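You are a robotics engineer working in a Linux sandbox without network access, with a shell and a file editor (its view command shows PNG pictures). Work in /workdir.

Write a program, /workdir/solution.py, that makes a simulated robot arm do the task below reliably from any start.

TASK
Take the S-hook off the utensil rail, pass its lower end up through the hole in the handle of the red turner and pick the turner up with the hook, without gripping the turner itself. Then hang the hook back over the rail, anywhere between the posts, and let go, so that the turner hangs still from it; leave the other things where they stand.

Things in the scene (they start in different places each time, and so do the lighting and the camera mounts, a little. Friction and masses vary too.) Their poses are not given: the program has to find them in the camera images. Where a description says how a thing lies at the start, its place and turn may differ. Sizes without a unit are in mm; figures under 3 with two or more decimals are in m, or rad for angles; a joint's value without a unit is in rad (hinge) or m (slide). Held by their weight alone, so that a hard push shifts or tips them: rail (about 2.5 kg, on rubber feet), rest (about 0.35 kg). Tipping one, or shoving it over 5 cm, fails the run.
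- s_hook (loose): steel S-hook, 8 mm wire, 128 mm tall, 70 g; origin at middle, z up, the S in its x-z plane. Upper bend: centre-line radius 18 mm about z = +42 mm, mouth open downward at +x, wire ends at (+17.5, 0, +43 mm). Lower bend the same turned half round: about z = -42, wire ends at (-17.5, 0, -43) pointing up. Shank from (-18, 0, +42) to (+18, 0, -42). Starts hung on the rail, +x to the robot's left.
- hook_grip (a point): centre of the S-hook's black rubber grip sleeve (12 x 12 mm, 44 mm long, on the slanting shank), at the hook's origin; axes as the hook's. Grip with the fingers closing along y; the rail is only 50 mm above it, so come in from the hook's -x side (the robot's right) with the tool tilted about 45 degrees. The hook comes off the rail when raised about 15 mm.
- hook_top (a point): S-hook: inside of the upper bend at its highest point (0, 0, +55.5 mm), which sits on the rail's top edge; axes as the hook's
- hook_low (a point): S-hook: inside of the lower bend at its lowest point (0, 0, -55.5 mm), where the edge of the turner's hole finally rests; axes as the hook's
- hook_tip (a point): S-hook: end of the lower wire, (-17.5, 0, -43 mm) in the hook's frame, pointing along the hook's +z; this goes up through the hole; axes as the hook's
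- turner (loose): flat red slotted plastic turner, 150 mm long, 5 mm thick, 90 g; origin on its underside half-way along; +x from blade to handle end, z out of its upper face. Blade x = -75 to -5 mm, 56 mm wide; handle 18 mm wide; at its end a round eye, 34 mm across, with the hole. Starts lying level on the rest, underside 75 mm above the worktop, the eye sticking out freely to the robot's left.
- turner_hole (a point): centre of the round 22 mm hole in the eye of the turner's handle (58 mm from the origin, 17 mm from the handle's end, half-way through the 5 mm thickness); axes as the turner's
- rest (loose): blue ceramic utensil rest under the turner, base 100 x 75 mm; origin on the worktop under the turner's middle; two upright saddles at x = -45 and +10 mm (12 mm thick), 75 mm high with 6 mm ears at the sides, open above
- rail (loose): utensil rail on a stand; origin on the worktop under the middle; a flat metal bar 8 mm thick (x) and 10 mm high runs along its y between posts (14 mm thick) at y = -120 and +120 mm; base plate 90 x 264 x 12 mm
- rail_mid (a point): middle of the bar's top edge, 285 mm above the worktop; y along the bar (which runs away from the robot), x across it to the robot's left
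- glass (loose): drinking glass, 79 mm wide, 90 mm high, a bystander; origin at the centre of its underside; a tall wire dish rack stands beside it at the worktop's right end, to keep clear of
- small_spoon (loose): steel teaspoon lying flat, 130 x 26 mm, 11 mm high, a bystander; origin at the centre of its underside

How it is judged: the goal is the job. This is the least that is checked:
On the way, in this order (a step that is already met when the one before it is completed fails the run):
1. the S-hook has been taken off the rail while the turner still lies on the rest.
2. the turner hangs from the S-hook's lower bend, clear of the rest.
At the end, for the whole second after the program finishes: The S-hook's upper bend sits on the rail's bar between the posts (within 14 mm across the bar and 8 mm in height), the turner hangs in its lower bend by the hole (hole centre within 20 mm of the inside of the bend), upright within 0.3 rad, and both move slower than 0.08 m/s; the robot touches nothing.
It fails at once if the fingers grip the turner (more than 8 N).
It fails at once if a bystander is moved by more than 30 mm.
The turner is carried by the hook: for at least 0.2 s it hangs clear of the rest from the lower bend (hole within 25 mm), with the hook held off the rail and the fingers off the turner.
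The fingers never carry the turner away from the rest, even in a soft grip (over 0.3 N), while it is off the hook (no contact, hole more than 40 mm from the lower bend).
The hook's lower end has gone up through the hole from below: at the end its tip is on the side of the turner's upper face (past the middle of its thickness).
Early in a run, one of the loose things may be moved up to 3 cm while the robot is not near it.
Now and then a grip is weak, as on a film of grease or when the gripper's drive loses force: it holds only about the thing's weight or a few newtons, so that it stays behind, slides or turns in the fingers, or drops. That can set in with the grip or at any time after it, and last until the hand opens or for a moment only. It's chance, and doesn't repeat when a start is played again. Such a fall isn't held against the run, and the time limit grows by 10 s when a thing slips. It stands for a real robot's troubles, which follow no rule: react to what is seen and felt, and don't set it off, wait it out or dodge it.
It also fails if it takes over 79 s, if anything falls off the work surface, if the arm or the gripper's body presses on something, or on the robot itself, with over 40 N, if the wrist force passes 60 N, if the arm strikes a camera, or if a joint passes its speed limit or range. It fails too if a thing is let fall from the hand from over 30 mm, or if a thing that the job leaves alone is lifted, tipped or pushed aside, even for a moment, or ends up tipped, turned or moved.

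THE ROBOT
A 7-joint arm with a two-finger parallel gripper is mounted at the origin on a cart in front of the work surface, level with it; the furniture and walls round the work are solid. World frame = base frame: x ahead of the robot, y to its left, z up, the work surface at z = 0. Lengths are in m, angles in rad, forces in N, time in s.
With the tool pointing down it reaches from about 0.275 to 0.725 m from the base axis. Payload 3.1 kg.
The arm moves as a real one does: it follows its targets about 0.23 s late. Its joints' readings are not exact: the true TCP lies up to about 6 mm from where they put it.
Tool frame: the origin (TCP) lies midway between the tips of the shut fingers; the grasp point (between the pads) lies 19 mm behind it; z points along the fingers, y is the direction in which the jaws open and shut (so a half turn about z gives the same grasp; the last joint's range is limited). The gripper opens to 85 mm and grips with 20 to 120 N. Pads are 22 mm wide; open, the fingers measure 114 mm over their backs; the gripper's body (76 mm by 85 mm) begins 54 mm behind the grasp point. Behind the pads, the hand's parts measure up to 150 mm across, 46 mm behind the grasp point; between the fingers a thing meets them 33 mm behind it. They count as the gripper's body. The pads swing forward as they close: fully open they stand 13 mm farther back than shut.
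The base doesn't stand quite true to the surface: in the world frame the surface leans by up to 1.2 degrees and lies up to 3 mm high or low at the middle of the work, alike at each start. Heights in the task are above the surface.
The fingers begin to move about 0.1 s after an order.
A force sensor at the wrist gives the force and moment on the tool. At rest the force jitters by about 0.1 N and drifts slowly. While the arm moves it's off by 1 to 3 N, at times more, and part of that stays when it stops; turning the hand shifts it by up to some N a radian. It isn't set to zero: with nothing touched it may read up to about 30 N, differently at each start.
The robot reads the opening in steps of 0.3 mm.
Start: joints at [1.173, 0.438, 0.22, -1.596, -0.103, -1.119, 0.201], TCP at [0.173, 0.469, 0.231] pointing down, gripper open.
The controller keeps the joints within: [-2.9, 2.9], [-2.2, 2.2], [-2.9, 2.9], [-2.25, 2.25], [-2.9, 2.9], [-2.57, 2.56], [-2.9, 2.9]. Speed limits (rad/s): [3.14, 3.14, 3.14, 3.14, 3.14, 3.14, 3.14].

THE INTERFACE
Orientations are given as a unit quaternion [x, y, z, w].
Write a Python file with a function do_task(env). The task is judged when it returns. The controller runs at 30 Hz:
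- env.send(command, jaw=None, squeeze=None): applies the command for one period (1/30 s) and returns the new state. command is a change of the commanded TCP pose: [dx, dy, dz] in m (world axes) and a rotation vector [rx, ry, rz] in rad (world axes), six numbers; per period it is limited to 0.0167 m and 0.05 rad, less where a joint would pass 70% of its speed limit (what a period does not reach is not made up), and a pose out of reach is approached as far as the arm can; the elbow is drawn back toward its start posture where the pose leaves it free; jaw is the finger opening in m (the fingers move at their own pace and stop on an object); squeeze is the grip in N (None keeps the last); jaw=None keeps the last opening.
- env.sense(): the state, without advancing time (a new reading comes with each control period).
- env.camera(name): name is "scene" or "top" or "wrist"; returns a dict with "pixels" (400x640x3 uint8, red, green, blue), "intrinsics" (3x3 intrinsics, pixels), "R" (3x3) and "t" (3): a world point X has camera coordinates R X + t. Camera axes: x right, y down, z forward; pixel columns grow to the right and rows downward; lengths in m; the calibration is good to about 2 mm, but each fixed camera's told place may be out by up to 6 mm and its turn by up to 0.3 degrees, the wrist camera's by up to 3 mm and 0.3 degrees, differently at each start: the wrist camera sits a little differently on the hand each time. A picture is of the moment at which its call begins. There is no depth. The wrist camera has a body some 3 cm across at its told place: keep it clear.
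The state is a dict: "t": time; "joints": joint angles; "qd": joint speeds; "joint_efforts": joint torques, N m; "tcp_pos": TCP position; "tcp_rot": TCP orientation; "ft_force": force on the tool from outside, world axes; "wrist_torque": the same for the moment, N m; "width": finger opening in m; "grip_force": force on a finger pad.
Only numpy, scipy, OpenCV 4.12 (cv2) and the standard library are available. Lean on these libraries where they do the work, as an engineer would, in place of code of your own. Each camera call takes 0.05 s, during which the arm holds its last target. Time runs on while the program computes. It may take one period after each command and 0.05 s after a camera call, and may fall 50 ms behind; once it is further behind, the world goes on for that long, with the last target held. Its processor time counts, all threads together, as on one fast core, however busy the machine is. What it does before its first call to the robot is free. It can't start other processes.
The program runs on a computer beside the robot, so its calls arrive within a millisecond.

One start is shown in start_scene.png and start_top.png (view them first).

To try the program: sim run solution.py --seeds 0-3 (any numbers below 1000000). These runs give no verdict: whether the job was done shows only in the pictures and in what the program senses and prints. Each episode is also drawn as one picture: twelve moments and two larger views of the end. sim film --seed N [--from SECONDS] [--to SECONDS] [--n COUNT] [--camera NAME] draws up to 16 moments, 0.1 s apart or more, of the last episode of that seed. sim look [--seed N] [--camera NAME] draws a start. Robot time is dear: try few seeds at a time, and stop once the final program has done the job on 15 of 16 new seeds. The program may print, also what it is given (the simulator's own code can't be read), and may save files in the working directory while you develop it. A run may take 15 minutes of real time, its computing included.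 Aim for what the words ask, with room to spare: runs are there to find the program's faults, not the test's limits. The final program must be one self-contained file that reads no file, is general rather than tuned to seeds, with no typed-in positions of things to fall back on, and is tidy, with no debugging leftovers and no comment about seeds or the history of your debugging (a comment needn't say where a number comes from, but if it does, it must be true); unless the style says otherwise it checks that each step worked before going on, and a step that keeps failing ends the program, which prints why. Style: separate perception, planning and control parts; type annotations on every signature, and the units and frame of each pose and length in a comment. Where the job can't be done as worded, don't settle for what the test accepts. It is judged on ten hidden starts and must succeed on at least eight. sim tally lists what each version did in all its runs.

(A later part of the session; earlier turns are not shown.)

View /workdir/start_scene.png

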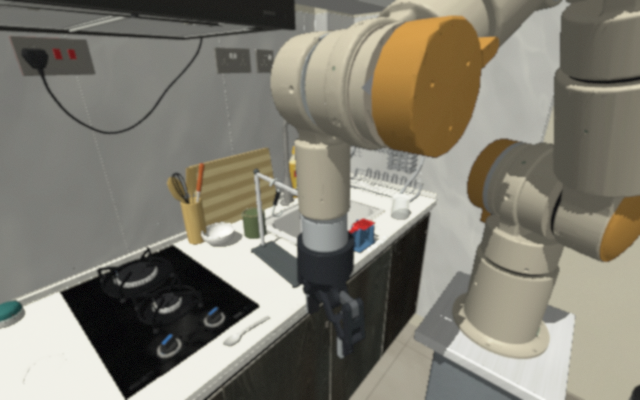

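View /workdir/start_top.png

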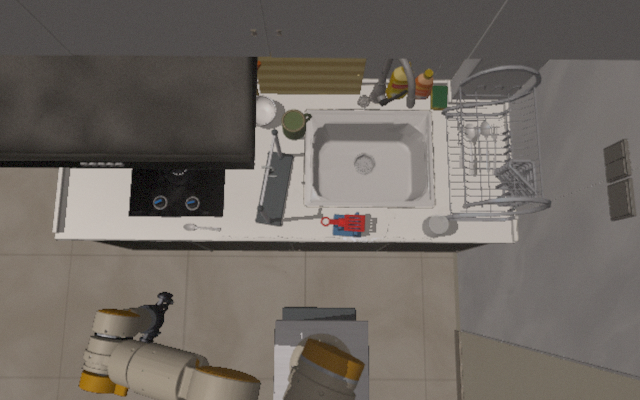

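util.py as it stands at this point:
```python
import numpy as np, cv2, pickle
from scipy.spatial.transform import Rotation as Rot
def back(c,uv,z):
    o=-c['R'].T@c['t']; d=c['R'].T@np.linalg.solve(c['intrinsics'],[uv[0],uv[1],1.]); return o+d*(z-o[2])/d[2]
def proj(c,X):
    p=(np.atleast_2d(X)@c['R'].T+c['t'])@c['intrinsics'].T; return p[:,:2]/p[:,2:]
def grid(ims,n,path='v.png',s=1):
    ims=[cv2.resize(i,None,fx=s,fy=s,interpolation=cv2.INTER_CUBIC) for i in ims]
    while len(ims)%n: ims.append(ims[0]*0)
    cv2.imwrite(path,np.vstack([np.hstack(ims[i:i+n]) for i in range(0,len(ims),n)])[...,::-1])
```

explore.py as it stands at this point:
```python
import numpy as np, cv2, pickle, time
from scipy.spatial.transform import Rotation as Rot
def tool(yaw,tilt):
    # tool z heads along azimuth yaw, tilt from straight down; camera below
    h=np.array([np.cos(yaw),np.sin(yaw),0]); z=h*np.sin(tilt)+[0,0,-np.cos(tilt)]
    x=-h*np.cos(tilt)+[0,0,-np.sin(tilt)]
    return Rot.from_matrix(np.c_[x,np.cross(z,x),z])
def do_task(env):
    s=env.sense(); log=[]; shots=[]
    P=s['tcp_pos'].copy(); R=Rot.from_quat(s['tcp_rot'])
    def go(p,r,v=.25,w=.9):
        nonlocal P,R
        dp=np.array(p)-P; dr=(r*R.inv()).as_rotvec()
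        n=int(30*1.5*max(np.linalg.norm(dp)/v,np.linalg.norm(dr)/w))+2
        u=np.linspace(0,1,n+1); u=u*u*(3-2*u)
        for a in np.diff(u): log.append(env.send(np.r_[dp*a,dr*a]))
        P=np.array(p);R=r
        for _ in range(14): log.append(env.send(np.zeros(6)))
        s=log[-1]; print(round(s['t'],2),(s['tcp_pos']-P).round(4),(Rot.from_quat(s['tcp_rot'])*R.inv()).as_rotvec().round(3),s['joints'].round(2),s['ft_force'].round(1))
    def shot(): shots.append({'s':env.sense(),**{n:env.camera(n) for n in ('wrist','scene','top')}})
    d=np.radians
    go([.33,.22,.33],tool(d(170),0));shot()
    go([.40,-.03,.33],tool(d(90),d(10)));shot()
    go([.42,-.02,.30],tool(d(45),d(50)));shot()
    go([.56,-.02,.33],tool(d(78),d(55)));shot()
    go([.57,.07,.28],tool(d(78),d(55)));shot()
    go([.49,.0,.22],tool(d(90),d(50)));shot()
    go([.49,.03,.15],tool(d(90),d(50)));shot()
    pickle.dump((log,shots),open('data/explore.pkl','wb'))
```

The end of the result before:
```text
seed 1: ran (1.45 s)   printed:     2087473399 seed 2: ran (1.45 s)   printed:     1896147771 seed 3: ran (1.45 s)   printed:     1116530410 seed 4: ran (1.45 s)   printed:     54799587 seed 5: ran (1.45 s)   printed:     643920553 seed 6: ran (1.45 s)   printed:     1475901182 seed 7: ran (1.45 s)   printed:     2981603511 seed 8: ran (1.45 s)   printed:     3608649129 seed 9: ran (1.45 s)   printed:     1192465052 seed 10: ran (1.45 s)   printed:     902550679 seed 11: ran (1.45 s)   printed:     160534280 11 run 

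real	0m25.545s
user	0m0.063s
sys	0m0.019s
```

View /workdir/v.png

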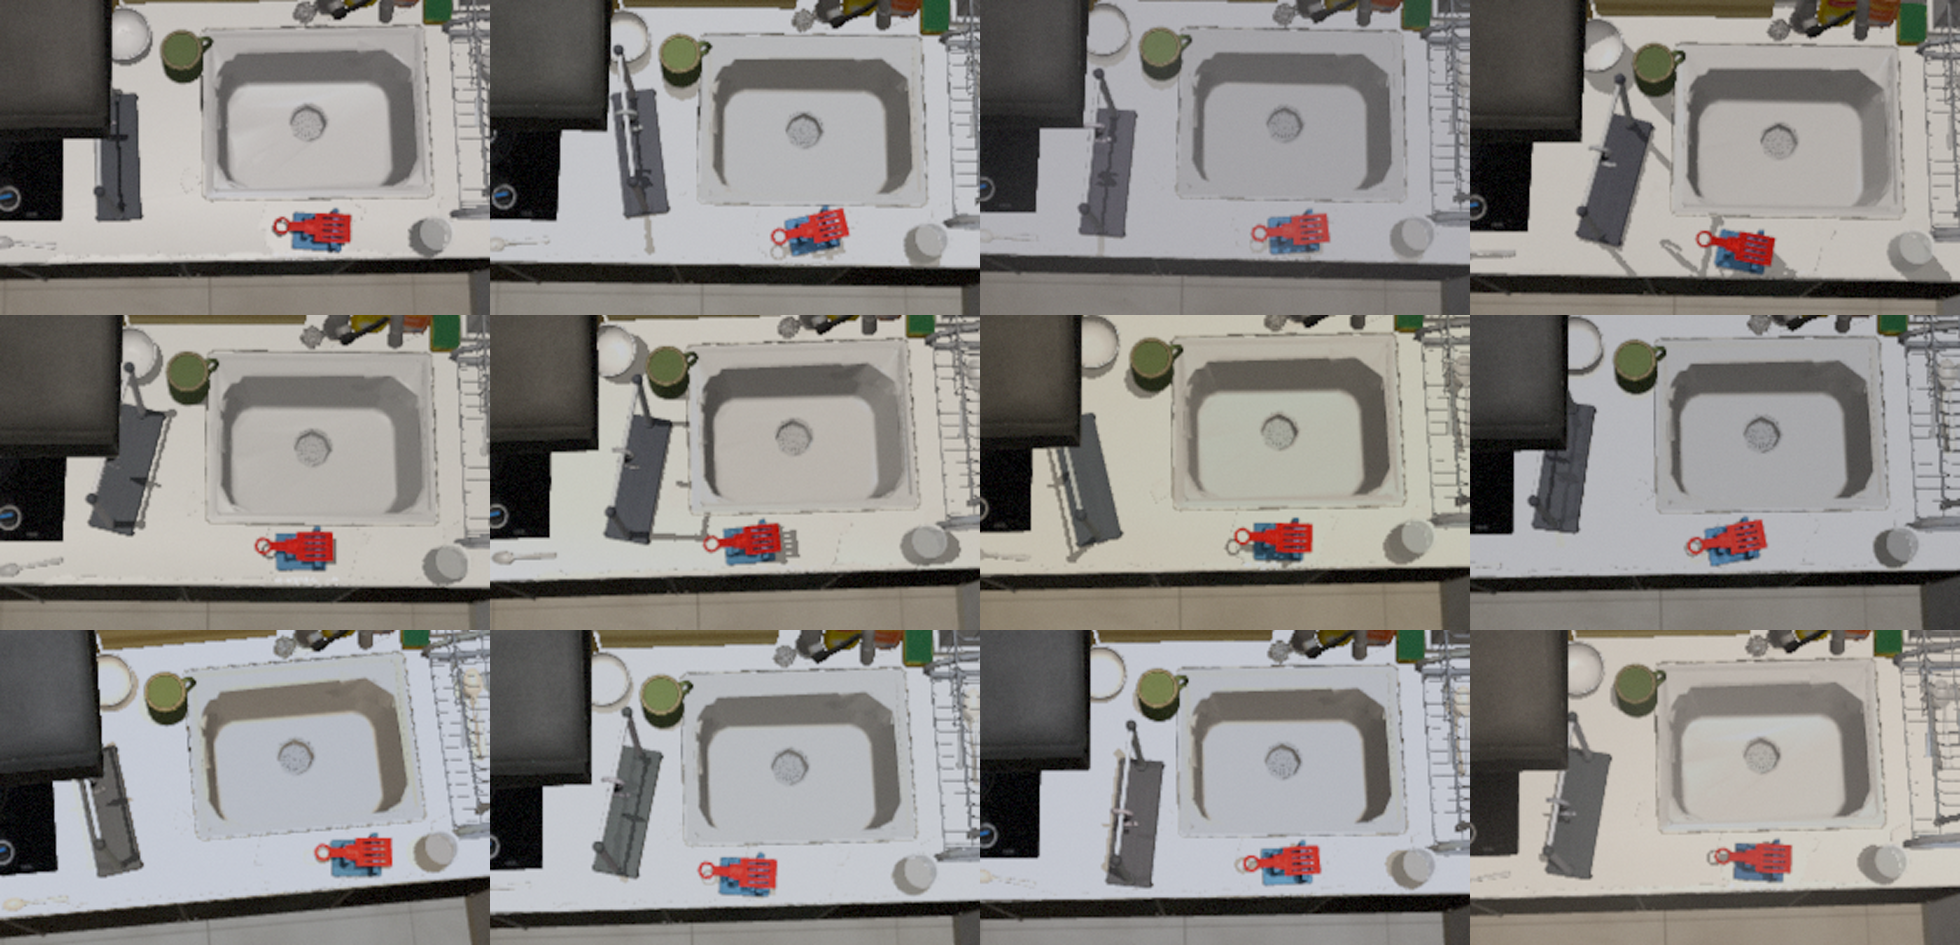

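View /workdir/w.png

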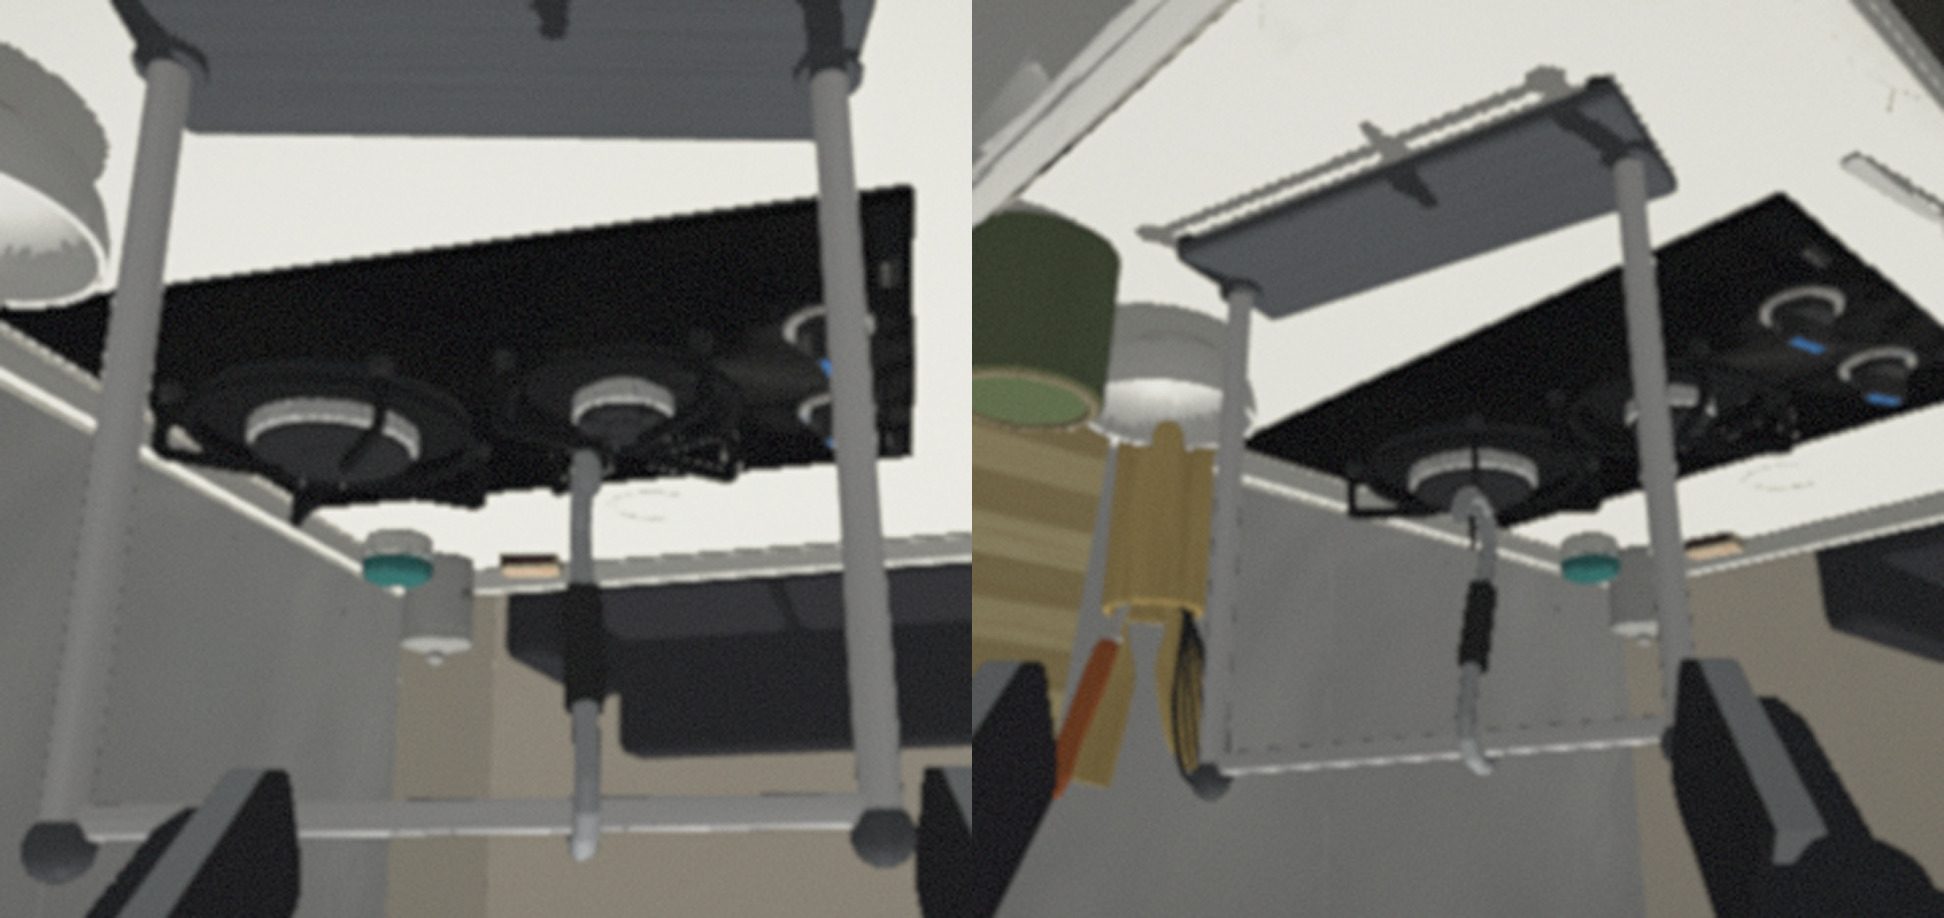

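```bash
cd /workdir; cat > p1.py <<'E'
"""Take the S-hook off the rail, fish the turner up with it, and hang both on the rail.

Units are m, rad, N and s. "World" is the robot's base frame. A pose named for a thing maps
that thing's own frame (as the task describes it) into the frame given in its comment.
"""
from __future__ import annotations

from dataclasses import dataclass, fields
from typing import Any, Callable, Sequence

import cv2
import numpy as np
from scipy.interpolate import CubicSpline
from scipy.optimize import least_squares
from scipy.spatial.distance import cdist
from scipy.spatial.transform import Rotation, Slerp

cv2.setNumThreads(1)
Array = np.ndarray


class StepFailed(Exception):
    """A step did not work; the message says why."""


# ======================================================================================
# Geometry
# ======================================================================================

@dataclass(frozen=True)
class Pose:
    """Rigid motion from a child frame into a parent frame."""
    R: Array  # 3x3 rotation, child axes in the parent frame
    p: Array  # m, child origin in the parent frame

    def __matmul__(self, other: Pose) -> Pose:
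        return Pose(self.R @ other.R, self.R @ other.p + self.p)

    def inv(self) -> Pose:
        return Pose(self.R.T, -self.R.T @ self.p)

    def apply(self, points: Array | Sequence[float]) -> Array:
        """Points (m) from the child frame into the parent frame."""
        return np.asarray(points) @ self.R.T + self.p

    def shifted(self, offset: Array | Sequence[float]) -> Pose:
        """The same pose moved by offset (m, parent frame)."""
        return Pose(self.R, self.p + np.asarray(offset))

    @property
    def yaw(self) -> float:
        """Heading of the child's x axis about the parent's z (rad)."""
        return float(np.arctan2(self.R[1, 0], self.R[0, 0]))


def pose(p: Array | Sequence[float] = (0, 0, 0), turn: Array | Sequence[float] = (0, 0, 0)) -> Pose:
    """Pose from a position (m) and a rotation vector (rad), both in the parent frame."""
    return Pose(cv2.Rodrigues(np.array(turn, float))[0], np.array(p, float))


def difference(a: Pose, b: Pose) -> Array:
    """Shift (m) and rotation vector (rad), in the parent's axes, that take a to b."""
    return np.r_[b.p - a.p, Rotation.from_matrix(b.R @ a.R.T).as_rotvec()]


def unit(v: Array) -> Array:
    return v / np.maximum(np.linalg.norm(v, axis=-1, keepdims=True), 1e-12)


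# ======================================================================================
# Perception: shapes of the things
# ======================================================================================

@dataclass(frozen=True)
class Shape:
    """Samples of the lines that can form a thing's outline, in the thing's frame."""
    point: Array    # m, on a sharp edge or on the axis of a round part
    tangent: Array  # direction of that edge or axis
    radius: Array   # m, of a round part; 0 on a sharp edge
    faces: Array    # outward normals of the two faces that meet in a sharp edge
    dark: Array     # 1 where the part is darker than what is behind it, 0 where unknown

    def __add__(self, other: Shape) -> Shape:
        return Shape(*(np.concatenate([getattr(self, f.name), getattr(other, f.name)]) for f in fields(self)))

    def placed(self, at: Pose) -> Shape:
        return Shape(at.apply(self.point), self.tangent @ at.R.T, self.radius, self.faces @ at.R.T, self.dark)

    def only(self, keep: Array) -> Shape:
        return Shape(*(getattr(self, f.name)[keep] for f in fields(self)))

    def outline(self, eye: Array) -> tuple[Array, Array, Array]:
        """Outline points (m), outward normals and dark flags as seen from eye (m); thing's frame."""
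        ray = unit(self.point - eye)
        side = np.cross(self.tangent, ray)
        across = np.linalg.norm(side, axis=1) > 0.3
        side = unit(side)
        facing = np.einsum("nij,nj->ni", self.faces, ray) < 0
        is_round = self.radius > 0
        sharp = across & ~is_round & (facing[:, 0] != facing[:, 1])
        outward = side * np.sign(np.sum(side * self.faces.sum(axis=1), axis=1))[:, None]
        smooth = across & is_round
        index = np.r_[np.flatnonzero(sharp), np.flatnonzero(smooth), np.flatnonzero(smooth)]
        normal = np.vstack([outward[sharp], side[smooth], -side[smooth]])
        point = self.point[index] + normal * self.radius[index, None]
        keep = np.ones(len(point), bool)
        if is_round.any():  # drop what lies inside the outline of a round part
            subtended = self.radius[is_round] / np.linalg.norm(self.point[is_round] - eye, axis=1)
            keep = (cdist(unit(point - eye), ray[is_round]) > 0.85 * subtended).all(axis=1)
        return point[keep], normal[keep], self.dark[index][keep]


def tube(axis: Array, radius: float, dark: float = 0) -> Shape:
    """Round bar of a radius (m) along the axis points (m, thing's frame)."""
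    n = len(axis)
    return Shape(axis, unit(np.gradient(axis, axis=0)), np.full(n, radius), np.zeros((n, 2, 3)), np.full(n, dark))


def ball(centre: Sequence[float], radius: float, dark: float = 0) -> Shape:
    """Sphere of a radius (m) about centre (m, thing's frame)."""
    axes = unit(np.array([[1, 0, 0], [0, 1, 0], [0, 0, 1], [1, 1, 0], [1, -1, 0], [1, 0, 1], [1, 0, -1],
                          [0, 1, 1], [0, 1, -1]], float))
    n = len(axes)
    return Shape(np.tile(centre, (n, 1)), axes, np.full(n, radius), np.zeros((n, 2, 3)), np.full(n, dark))


def wall(line: Array, low: float, high: float, dark: float) -> Shape:
    """Both edges of a plate's side from z = low to high (m); the plate is left of line (m, x-y)."""
    n = len(line)
    tangent = np.c_[unit(np.gradient(line, axis=0)), np.zeros(n)]
    out = np.cross(tangent, [0, 0, 1])
    lower, upper = (Shape(np.c_[line, np.full(n, z)], tangent, np.zeros(n),
                          np.stack([out, np.tile([0, 0, up], (n, 1))], axis=1), np.full(n, dark))
                    for z, up in ((low, -1), (high, 1)))
    return lower + upper


def segment(a: Sequence[float], b: Sequence[float], step: float) -> Array:
    """Points about step (m) apart between a and b (m, any one frame), ends left out."""
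    n = max(2, round(float(np.linalg.norm(np.subtract(b, a))) / step))
    return np.linspace(a, b, 2 * n + 1)[1::2]


def arc(centre: Sequence[float], radius: float, start: float, stop: float, n: int) -> Array:
    """n points of a plane arc: centre and radius in m, angles in rad."""
    angle = np.linspace(start, stop, n)
    return np.asarray(centre) + radius * np.c_[np.cos(angle), np.sin(angle)]


def slab(half_x: float, half_y: float, low: float, high: float, step: float, dark: float) -> Shape:
    """Level edges of a box about the z axis; all lengths in m."""
    corners = np.array([[1, -1], [1, 1], [-1, 1], [-1, -1], [1, -1]]) * [half_x, half_y]
    sides = [wall(segment(a, b, step), low, high, dark) for a, b in zip(corners, corners[1:])]
    return sum(sides[1:], sides[0])


WIRE = 0.004                                # m, radius of the hook's wire
HOOK_TOP = np.array([0, 0, 0.0555])         # m, hook frame: sits on the bar
HOOK_LOW = np.array([0, 0, -0.0555])        # m, hook frame: carries the turner
HOOK_TIP = np.array([-0.0175, 0, -0.043])   # m, hook frame: goes through the hole
SHANK_SLANT = float(np.arctan2(18, 42))     # rad, of the shank from the hook's z
BAR_TOP = 0.285                             # m, rail frame z
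POST_Y = 0.120                              # m, rail frame
HOLE = np.array([0.058, 0, 0.0025])         # m, turner frame
TURNER_HEIGHT = 0.075                       # m, underside above the worktop when on the rest


def hook_shape() -> Shape:
    bend = np.insert(arc((0, -0.042), 0.018, 0, -np.pi + 0.055, 22), 1, 0, axis=1)
    shank = segment((0.0092, 0, -0.0215), (0.018, 0, -0.042), 0.002)
    half = tube(bend, WIRE) + tube(shank, WIRE) + ball(HOOK_TIP, WIRE)
    sleeve = slab(0.006, 0.022, -0.006, 0.006, 0.003, 1)
    crosswise = sleeve + sleeve.placed(pose(turn=(0, np.pi / 2, 0))).only(np.abs(sleeve.tangent[:, 0]) > 0.5)
    along_shank = pose(turn=(0, -SHANK_SLANT, 0)) @ pose(turn=(np.pi / 2, 0, 0))
    return half + half.placed(pose(turn=(0, np.pi, 0))) + crosswise.placed(along_shank)


def stand_shape() -> Shape:
    shape = slab(0.004, POST_Y - 0.012, BAR_TOP - 0.010, BAR_TOP, 0.008, 0)
    shape = shape.only(np.abs(shape.tangent[:, 1]) > 0.5)
    for y in (-POST_Y, POST_Y):
        shape += tube(segment((0, y, 0.025), (0, y, 0.27), 0.008), 0.007) + ball((0, y, KNOB_Z), KNOB_R)
    return shape


def turner_shape() -> Shape:
    lines = [arc(HOLE[:2], 0.011, 2 * np.pi, 0.2, 30), arc(HOLE[:2], 0.017, -2.4, 2.4, 30),
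             segment((0.018, -0.009), (0.040, -0.009), 0.003), segment((0.040, 0.009), (0.018, 0.009), 0.003),
             segment((-0.073, -0.028), (-0.007, -0.028), 0.006), segment((-0.007, 0.028), (-0.073, 0.028), 0.006),
             segment((-0.075, 0.026), (-0.075, -0.026), 0.006)]
    walls = [wall(line, 0, 0.005, 1) for line in lines]
    return sum(walls[1:], walls[0])

KNOB_Z=0.289; KNOB_R=0.011
HOOK = hook_shape()
PLATE = slab(0.045, 0.132, 0, 0.012, 0.010, 1)
RAIL = PLATE + stand_shape()
TURNER = turner_shape()


# ======================================================================================
# Perception: fitting shapes to pictures
# ======================================================================================

@dataclass(frozen=True)
class View:
    """One picture with its calibration."""
    rgb: Array          # rows x columns x 3
    K: Array            # intrinsics, pixels
    camera: Pose        # camera in the world
    tool: Pose | None   # TCP in the world, for the wrist camera only
    opening: float      # m, between the fingers

    def project(self, points: Array) -> Array:
        """Pixels of points (m, world)."""
        local = (points - self.camera.p) @ self.camera.R
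        return (local @ self.K[:2].T) / np.maximum(local[..., 2:], 1e-3)

    def on_level(self, pixels: Array, height: float) -> Array:
        """Points (m, world) at which the pixels' rays meet the plane z = height (m)."""
        rays = np.c_[pixels, np.ones(len(pixels))] @ np.linalg.inv(self.K).T @ self.camera.R.T
        return self.camera.p + rays * ((height - self.camera.p[2]) / rays[:, 2:])

    def sees(self, points: Array) -> Array:
        """Which points (m, world) are in the picture and not behind or against a finger."""
        pixels = self.project(points)
        seen = ((pixels > 3) & (pixels < np.array(self.rgb.shape[1::-1]) - 4)).all(axis=-1)
        if self.tool is not None:
            to_tool = self.tool.inv()
            eye = to_tool.apply(self.camera.p)
            rays = to_tool.apply(points) - eye
            for face in (0.012, -0.012):  # m, tool x of the fingers' two narrow sides
                hit = eye + rays * ((face - eye[0]) / rays[..., :1])
                seen &= ~((rays[..., 0] < 0) & (hit[..., 2] < 0.004) & (np.abs(hit[..., 1]) > self.opening / 2 - 0.004))
        return seen


def shade(view: View) -> Array:
    """Brightness, compressed so that edges count alike in light and dark places."""
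    return 16 * np.sqrt(cv2.cvtColor(view.rgb, cv2.COLOR_RGB2GRAY).astype(np.float32) + 10)


def redness(view: View) -> Array:
    """About 1 on the turner and 0 elsewhere."""
    r, g, b = cv2.split(view.rgb.astype(np.float32))
    return np.clip((r - np.maximum(g, b) - 2 * np.abs(g - b)) / (0.55 * r + 15), 0, 1)


def not_red(view: View) -> Array:
    """Picture in which the turner is the only dark thing."""
    r, g, b = cv2.split(view.rgb.astype(np.float32))
    near_turner = cv2.dilate((redness(view) > 0.4).astype(np.uint8), np.ones((7, 7), np.uint8))
    return -np.maximum(r - g, 0) * near_turner


def gradient(image: Array, blur: float) -> Array:
    """Slope of the picture per pixel (along columns, rows) after a blur in pixels."""
    soft = cv2.GaussianBlur(image, (0, 0), blur)
    return cv2.merge([cv2.Sobel(soft, cv2.CV_32F, 1, 0, scale=1 / 8), cv2.Sobel(soft, cv2.CV_32F, 0, 1, scale=1 / 8)])


def edge_strength(slopes: Array, pixels: Array, normals: Array, dark: Array) -> Array:
    """Slope across an outline at pixels (a x b x 2), discounted where it points another way."""
    slope = cv2.remap(slopes, pixels.astype(np.float32), None, cv2.INTER_LINEAR)
    across = slope[..., 0] * normals[..., 0] + slope[..., 1] * normals[..., 1]
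    aligned = across ** 2 / (slope[..., 0] ** 2 + slope[..., 1] ** 2 + 1e-6)
    return np.where(dark > 0, np.maximum(across, 0), np.abs(across)) * aligned ** 2


def search(shape: Shape, view: View, slopes: Array, R: Array, places: Array, full: float) -> Array:
    """Score (0..1) of the shape turned by R (world) at each of places (m, world).

    An edge with the slope `full` counts nearly fully.
    """
    middle = Pose(R, places.mean(axis=0))
    point, normal, dark = shape.outline(middle.inv().apply(view.camera.p))
    centred = middle.apply(point)
    normals = unit(view.project(centred + 1e-4 * normal @ R.T) - view.project(centred))
    pixels = view.project((places[:, None] + point @ R.T).astype(np.float32))
    return np.tanh(edge_strength(slopes, pixels, normals, dark) / full).mean(axis=1)


@dataclass(frozen=True)
class Fit:
    pose: Pose      # thing in the world
    support: float  # share of the visible outline that lies on an edge of the picture


def refine(shape: Shape, view: View, image: Array, guess: Pose, spread: Sequence[float],
           reaches: Sequence[int] = (8, 5, 3, 2)) -> Fit:
    """Pull the shape's outline onto the picture's edges, starting from guess (world).

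    spread: how far the guess may be out, along (m) and about (rad) the thing's own axes.
    reaches: how far edges are looked for in each round, in pixels.
    """
    slopes = gradient(image, 0.8)
    x = np.zeros(6)
    support = 0.0

    def posed(x: Array) -> Pose:
        step = x * spread
        return guess @ pose(step[:3], step[3:])

    for reach in reaches:
        now = posed(x)
        point, normal, dark = shape.outline(now.inv().apply(view.camera.p))
        seen = view.sees(now.apply(point))
        if seen.sum() < 12:
            return Fit(guess, 0.0)
        point, normal, dark = point[seen], normal[seen], dark[seen]
        pixels = view.project(now.apply(point))
        ray = unit(point - now.inv().apply(view.camera.p))
        along = view.project(now.apply(point + 1e-4 * np.cross(normal, ray))) - pixels
        normals = unit(along[:, ::-1] * [1, -1])
        normals *= np.sign(np.sum(normals * (view.project(now.apply(point + 1e-4 * normal)) - pixels), axis=1))[:, None]
        offsets = np.arange(-reach - 1, reach + 1.1, 0.25)
        strength = edge_strength(slopes, pixels[:, None] + offsets[:, None] * normals[:, None],
                                 normals[:, None], dark[:, None])
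        inner = strength[:, 1:-1]
        peaks = (inner >= strength[:, :-2]) & (inner > strength[:, 2:]) & (inner > 1.5)
        merit = peaks * np.sqrt(inner) * np.exp(-(offsets[1:-1] / reach) ** 2)
        found = peaks.any(axis=1)
        goal = np.sum(pixels * normals, axis=1) + offsets[1:-1][merit.argmax(axis=1)]

        def misses(x: Array) -> Array:
            return (np.sum(view.project(posed(x).apply(point)) * normals, axis=1) - goal)[found]

        def residuals(x: Array) -> Array:
            miss, scale = misses(x), 0.25 * reach
            return np.r_[np.sign(miss) * scale * np.sqrt(np.log1p((miss / scale) ** 2)), x]

        x = least_squares(residuals, x, method="lm", max_nfev=60, xtol=1e-3, ftol=1e-3).x
        support = float(np.sum(np.abs(misses(x)) < 1.0) / len(point))
    return Fit(posed(x), support)


def grid(centre: Array, half_x: float, half_y: float, step: float) -> Array:
    """Level grid of places about centre; all in m, world."""
    x, y = np.meshgrid(np.arange(-half_x, half_x + step / 2, step), np.arange(-half_y, half_y + step / 2, step))
    return centre + np.c_[x.ravel(), y.ravel(), np.zeros(x.size)]


def best_upright(shape: Shape, view: View, slopes: Array, yaws: Array, places: Array, full: float) -> Fit:
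    """Best match of an upright shape over yaws (rad, world) and places (m, world)."""
    scores = np.array([search(shape, view, slopes, pose(turn=(0, 0, yaw)).R, places, full) for yaw in yaws])
    i, j = np.unravel_index(scores.argmax(), scores.shape)
    return Fit(pose(places[j], (0, 0, yaws[i])), float(scores[i, j]))


def spot_rail(top: View) -> Fit:
    """Rough rail pose (world) from its dark base plate, anywhere in front of the robot."""
    slopes = gradient(shade(top), 1.5)
    places = grid(np.array([0.6, 0, 0]), 0.2, 0.45, 0.008)
    rough = best_upright(PLATE.only(slice(None, None, 2)), top, slopes, np.pi / 2 + np.arange(-0.6, 0.61, 0.075), places, 15)
    fit=refine(PLATE, top, shade(top), rough.pose, (0.01, 0.01, 1e-4, 1e-4, 1e-4, 0.1), (4, 3, 2))
    return fit


def spot_turner(top: View) -> Fit:
    """Rough pose (world) of the turner on its rest, from the largest red patch."""
    count, labels, stats, centres = cv2.connectedComponentsWithStats((redness(top) > 0.45).astype(np.uint8))
    if count < 2:
        return Fit(pose(), 0.0)
    rows, columns = np.nonzero(labels == 1 + stats[1:, cv2.CC_STAT_AREA].argmax())
    centre = top.on_level(np.c_[columns, rows], TURNER_HEIGHT).mean(axis=0)
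    image = not_red(top)
    rough = best_upright(TURNER, top, gradient(image, 1.0), np.arange(0, 2 * np.pi, 0.1), grid(centre, 0.032, 0.032, 0.004), 20)
    return refine(TURNER, top, image, rough.pose, (0.01, 0.01, 1e-4, 1e-4, 1e-4, 0.1), (3, 2, 2))


def hanging_hook(rail: Pose, along: float) -> Pose:
    """Hook (world) hanging plumb from the rail (world), along (m) from the bar's middle."""
    return pose(rail.apply([0, along, BAR_TOP]) - HOOK_TOP, (0, 0, rail.yaw))


def locate_rail(wrist: View, guess: Pose, doubt: float) -> Fit:
    """Rail pose (world) from close by; guess (world) is good to within doubt (m)."""
    image = shade(wrist)
    rough = best_upright(RAIL.only(slice(None, None, 2)), wrist, gradient(image, 2.5), guess.yaw + np.arange(-4, 5) * doubt,
                         grid(guess.p, doubt, doubt, 0.004), 3)
    return refine(RAIL, wrist, image, rough.pose, (0.01, 0.01, 0.005, 0.015, 0.015, 0.05), (10, 7, 5, 3, 2))


def locate_hanging_hook(wrist: View, rail: Pose) -> Fit:
    """Hook pose (world), looked for along the bar of the rail (world)."""
    image = shade(wrist)
    slopes = gradient(image, 1.2)
    best = (0.0, 0.0)
    for part in np.array_split(np.arange(-0.104, 0.104, 0.001), 8):
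        places = np.array([hanging_hook(rail, along).p for along in part])
        scores = search(HOOK, wrist, slopes, hanging_hook(rail, 0).R, places, 4)
        best = max(best, (scores.max(), part[scores.argmax()]))
    return refine(HOOK, wrist, image, hanging_hook(rail, best[1]), (0.001, 0.003, 0.001, 0.03, 0.02, 0.05), (4, 3, 2))
E
cat > viz.py <<'E'
from util import *
from util import grid as sheet
def mk(S,c,s=None):
    return S.View(c['pixels'],c['intrinsics'],S.Pose(c['R'],c['t']).inv(),None if s is None else S.Pose(Rot.from_quat(s['tcp_rot']).as_matrix(),s['tcp_pos']),0 if s is None else s['width'])
def draw(v,items,k=2):
    im=cv2.resize(v.rgb,None,fx=k,fy=k,interpolation=cv2.INTER_CUBIC)
    for sh,P in items:
        p,n,d=sh.outline(P.inv().apply(v.camera.p)); w=P.apply(p)
        for q,ok in zip(v.project(w),v.sees(w)):
            if np.abs(q).max()<5000: cv2.circle(im,tuple(np.round((q+.5)*k-.5).astype(int).tolist()),1,(0,255,0) if ok else (255,0,255),-1)
    return im
def fmt(P): return '%s %s'%((P.p*1000).round(1),Rot.from_matrix(P.R).as_euler('xyz').round(3))
E
cat > t1.py <<'E'
from viz import *
import p1 as S, glob,time
ims=[]
for f in sorted(glob.glob('data/probe_*.pkl')):
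    v=mk(S,pickle.load(open(f,'rb'))['top']); t=time.process_time()
    r=S.spot_rail(v); t1=time.process_time(); tu=S.spot_turner(v)
    print(fmt(r.pose),round(r.support,2),fmt(tu.pose),round(tu.support,2),round(t1-t,2),round(time.process_time()-t1,2))
    ims.append(draw(v,[(S.PLATE,r.pose),(S.TURNER,tu.pose)])[200:540,420:900])
sheet(ims,4)
log,sh=pickle.load(open('data/explore.pkl','rb'))
r0=S.spot_rail(mk(S,sh[0]['top'])).pose; print(fmt(r0))
ims=[]
for i in (2,3,4,5):
    v=mk(S,sh[i]['wrist'],sh[i]['s']); t=time.process_time()
    r=S.locate_rail(v,r0,0.04); t1=time.process_time(); h=S.locate_hanging_hook(v,r.pose)
    print(fmt(r.pose),round(r.support,2),fmt(h.pose),round(h.support,2),round(t1-t,2),round(time.process_time()-t1,2))
    ims.append(draw(v,[(S.RAIL,r.pose),(S.HOOK,h.pose)],3)[:1100,200:1500])
sheet(ims[1:3],2,'w.png')
E
python3 t1.py
```

View /workdir/v.png

View /workdir/w.png

```text
[634.7 233.6   0. ] [ 0.    -0.     1.612] 0.73 [ 474.6 -153.4   75. ] [ 0.   -0.    1.51] 0.99 0.59 0.28
[655.8 186.6   0. ] [-0.    -0.     1.706] 0.94 [ 485.1 -151.5   75. ] [ 0.  -0.   1.8] 0.99 0.68 0.32
[593.5 201.9  -0. ] [0.    0.    1.503] 0.67 [ 469.8 -161.7   75. ] [ 0.   -0.    1.68] 0.99 0.67 0.28
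[603.4 176.4  -0. ] [0.    0.    1.327] 0.9 [464.3 -60.   75. ] [ 0.    -0.     1.395] 1.0 0.6 0.29
[658.2 226.1  -0. ] [0.   0.   1.33] 0.81 [ 490.1 -105.2   75. ] [0.   0.   1.57] 1.0 0.64 0.29
[627.7 168.   -0. ] [0.    0.    1.344] 0.79 [481.2 -33.3  75. ] [0.    0.    1.633] 0.97 0.6 0.28
[604.  249.3  -0. ] [-0.    -0.     1.796] 0.81 [ 468.9 -118.    75. ] [ 0.    -0.     1.527] 1.0 0.62 0.28
[643.5 250.3  -0. ] [0.    0.    1.432] 0.87 [478.5 -67.5  75. ] [ 0.    -0.     1.731] 0.99 0.66 0.32
[618.8 240.7  -0. ] [-0.    -0.     1.714] 0.83 [ 476.3 -236.5   75. ] [ 0.    -0.     1.485] 0.95 0.64 0.29
[610.  177.3  -0. ] [0.    0.    1.349] 0.67 [469.8 -34.3  75. ] [0.    0.    1.484] 0.93 0.76 0.4
[573.9 152.8  -0. ] [ 0.    -0.     1.464] 0.96 [ 474.5 -135.4   75. ] [ 0.    -0.     1.609] 0.96 0.72 0.34
[588.4 230.5  -0. ] [0.    0.    1.391] 0.79 [ 475.8 -115.1   75. ] [ 0.    -0.     1.495] 0.93 0.79 0.34
[658.3 226.   -0. ] [0.    0.    1.329]
[654.2 219.    4.3] [-0.007  0.026  1.316] 0.57 [626.8 233.4 232.2] [-0.009  0.009  1.236] 0.49 0.16 0.06
[655.8 218.7   3.6] [-0.018  0.019  1.317] 0.74 [624.2 232.7 232.6] [-0.035 -0.003  1.262] 0.68 0.14 0.05
[655.3 220.4   2.9] [-0.018  0.009  1.318] 0.71 [623.  231.3 231.6] [-0.031 -0.002  1.259] 0.7 0.14 0.06
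[655.3 218.3   3.7] [-0.017  0.026  1.32 ] 0.75 [624.9 233.6 232.6] [-0.000e+00 -1.000e-03  1.313e+00] 0.46 0.13 0.04
```

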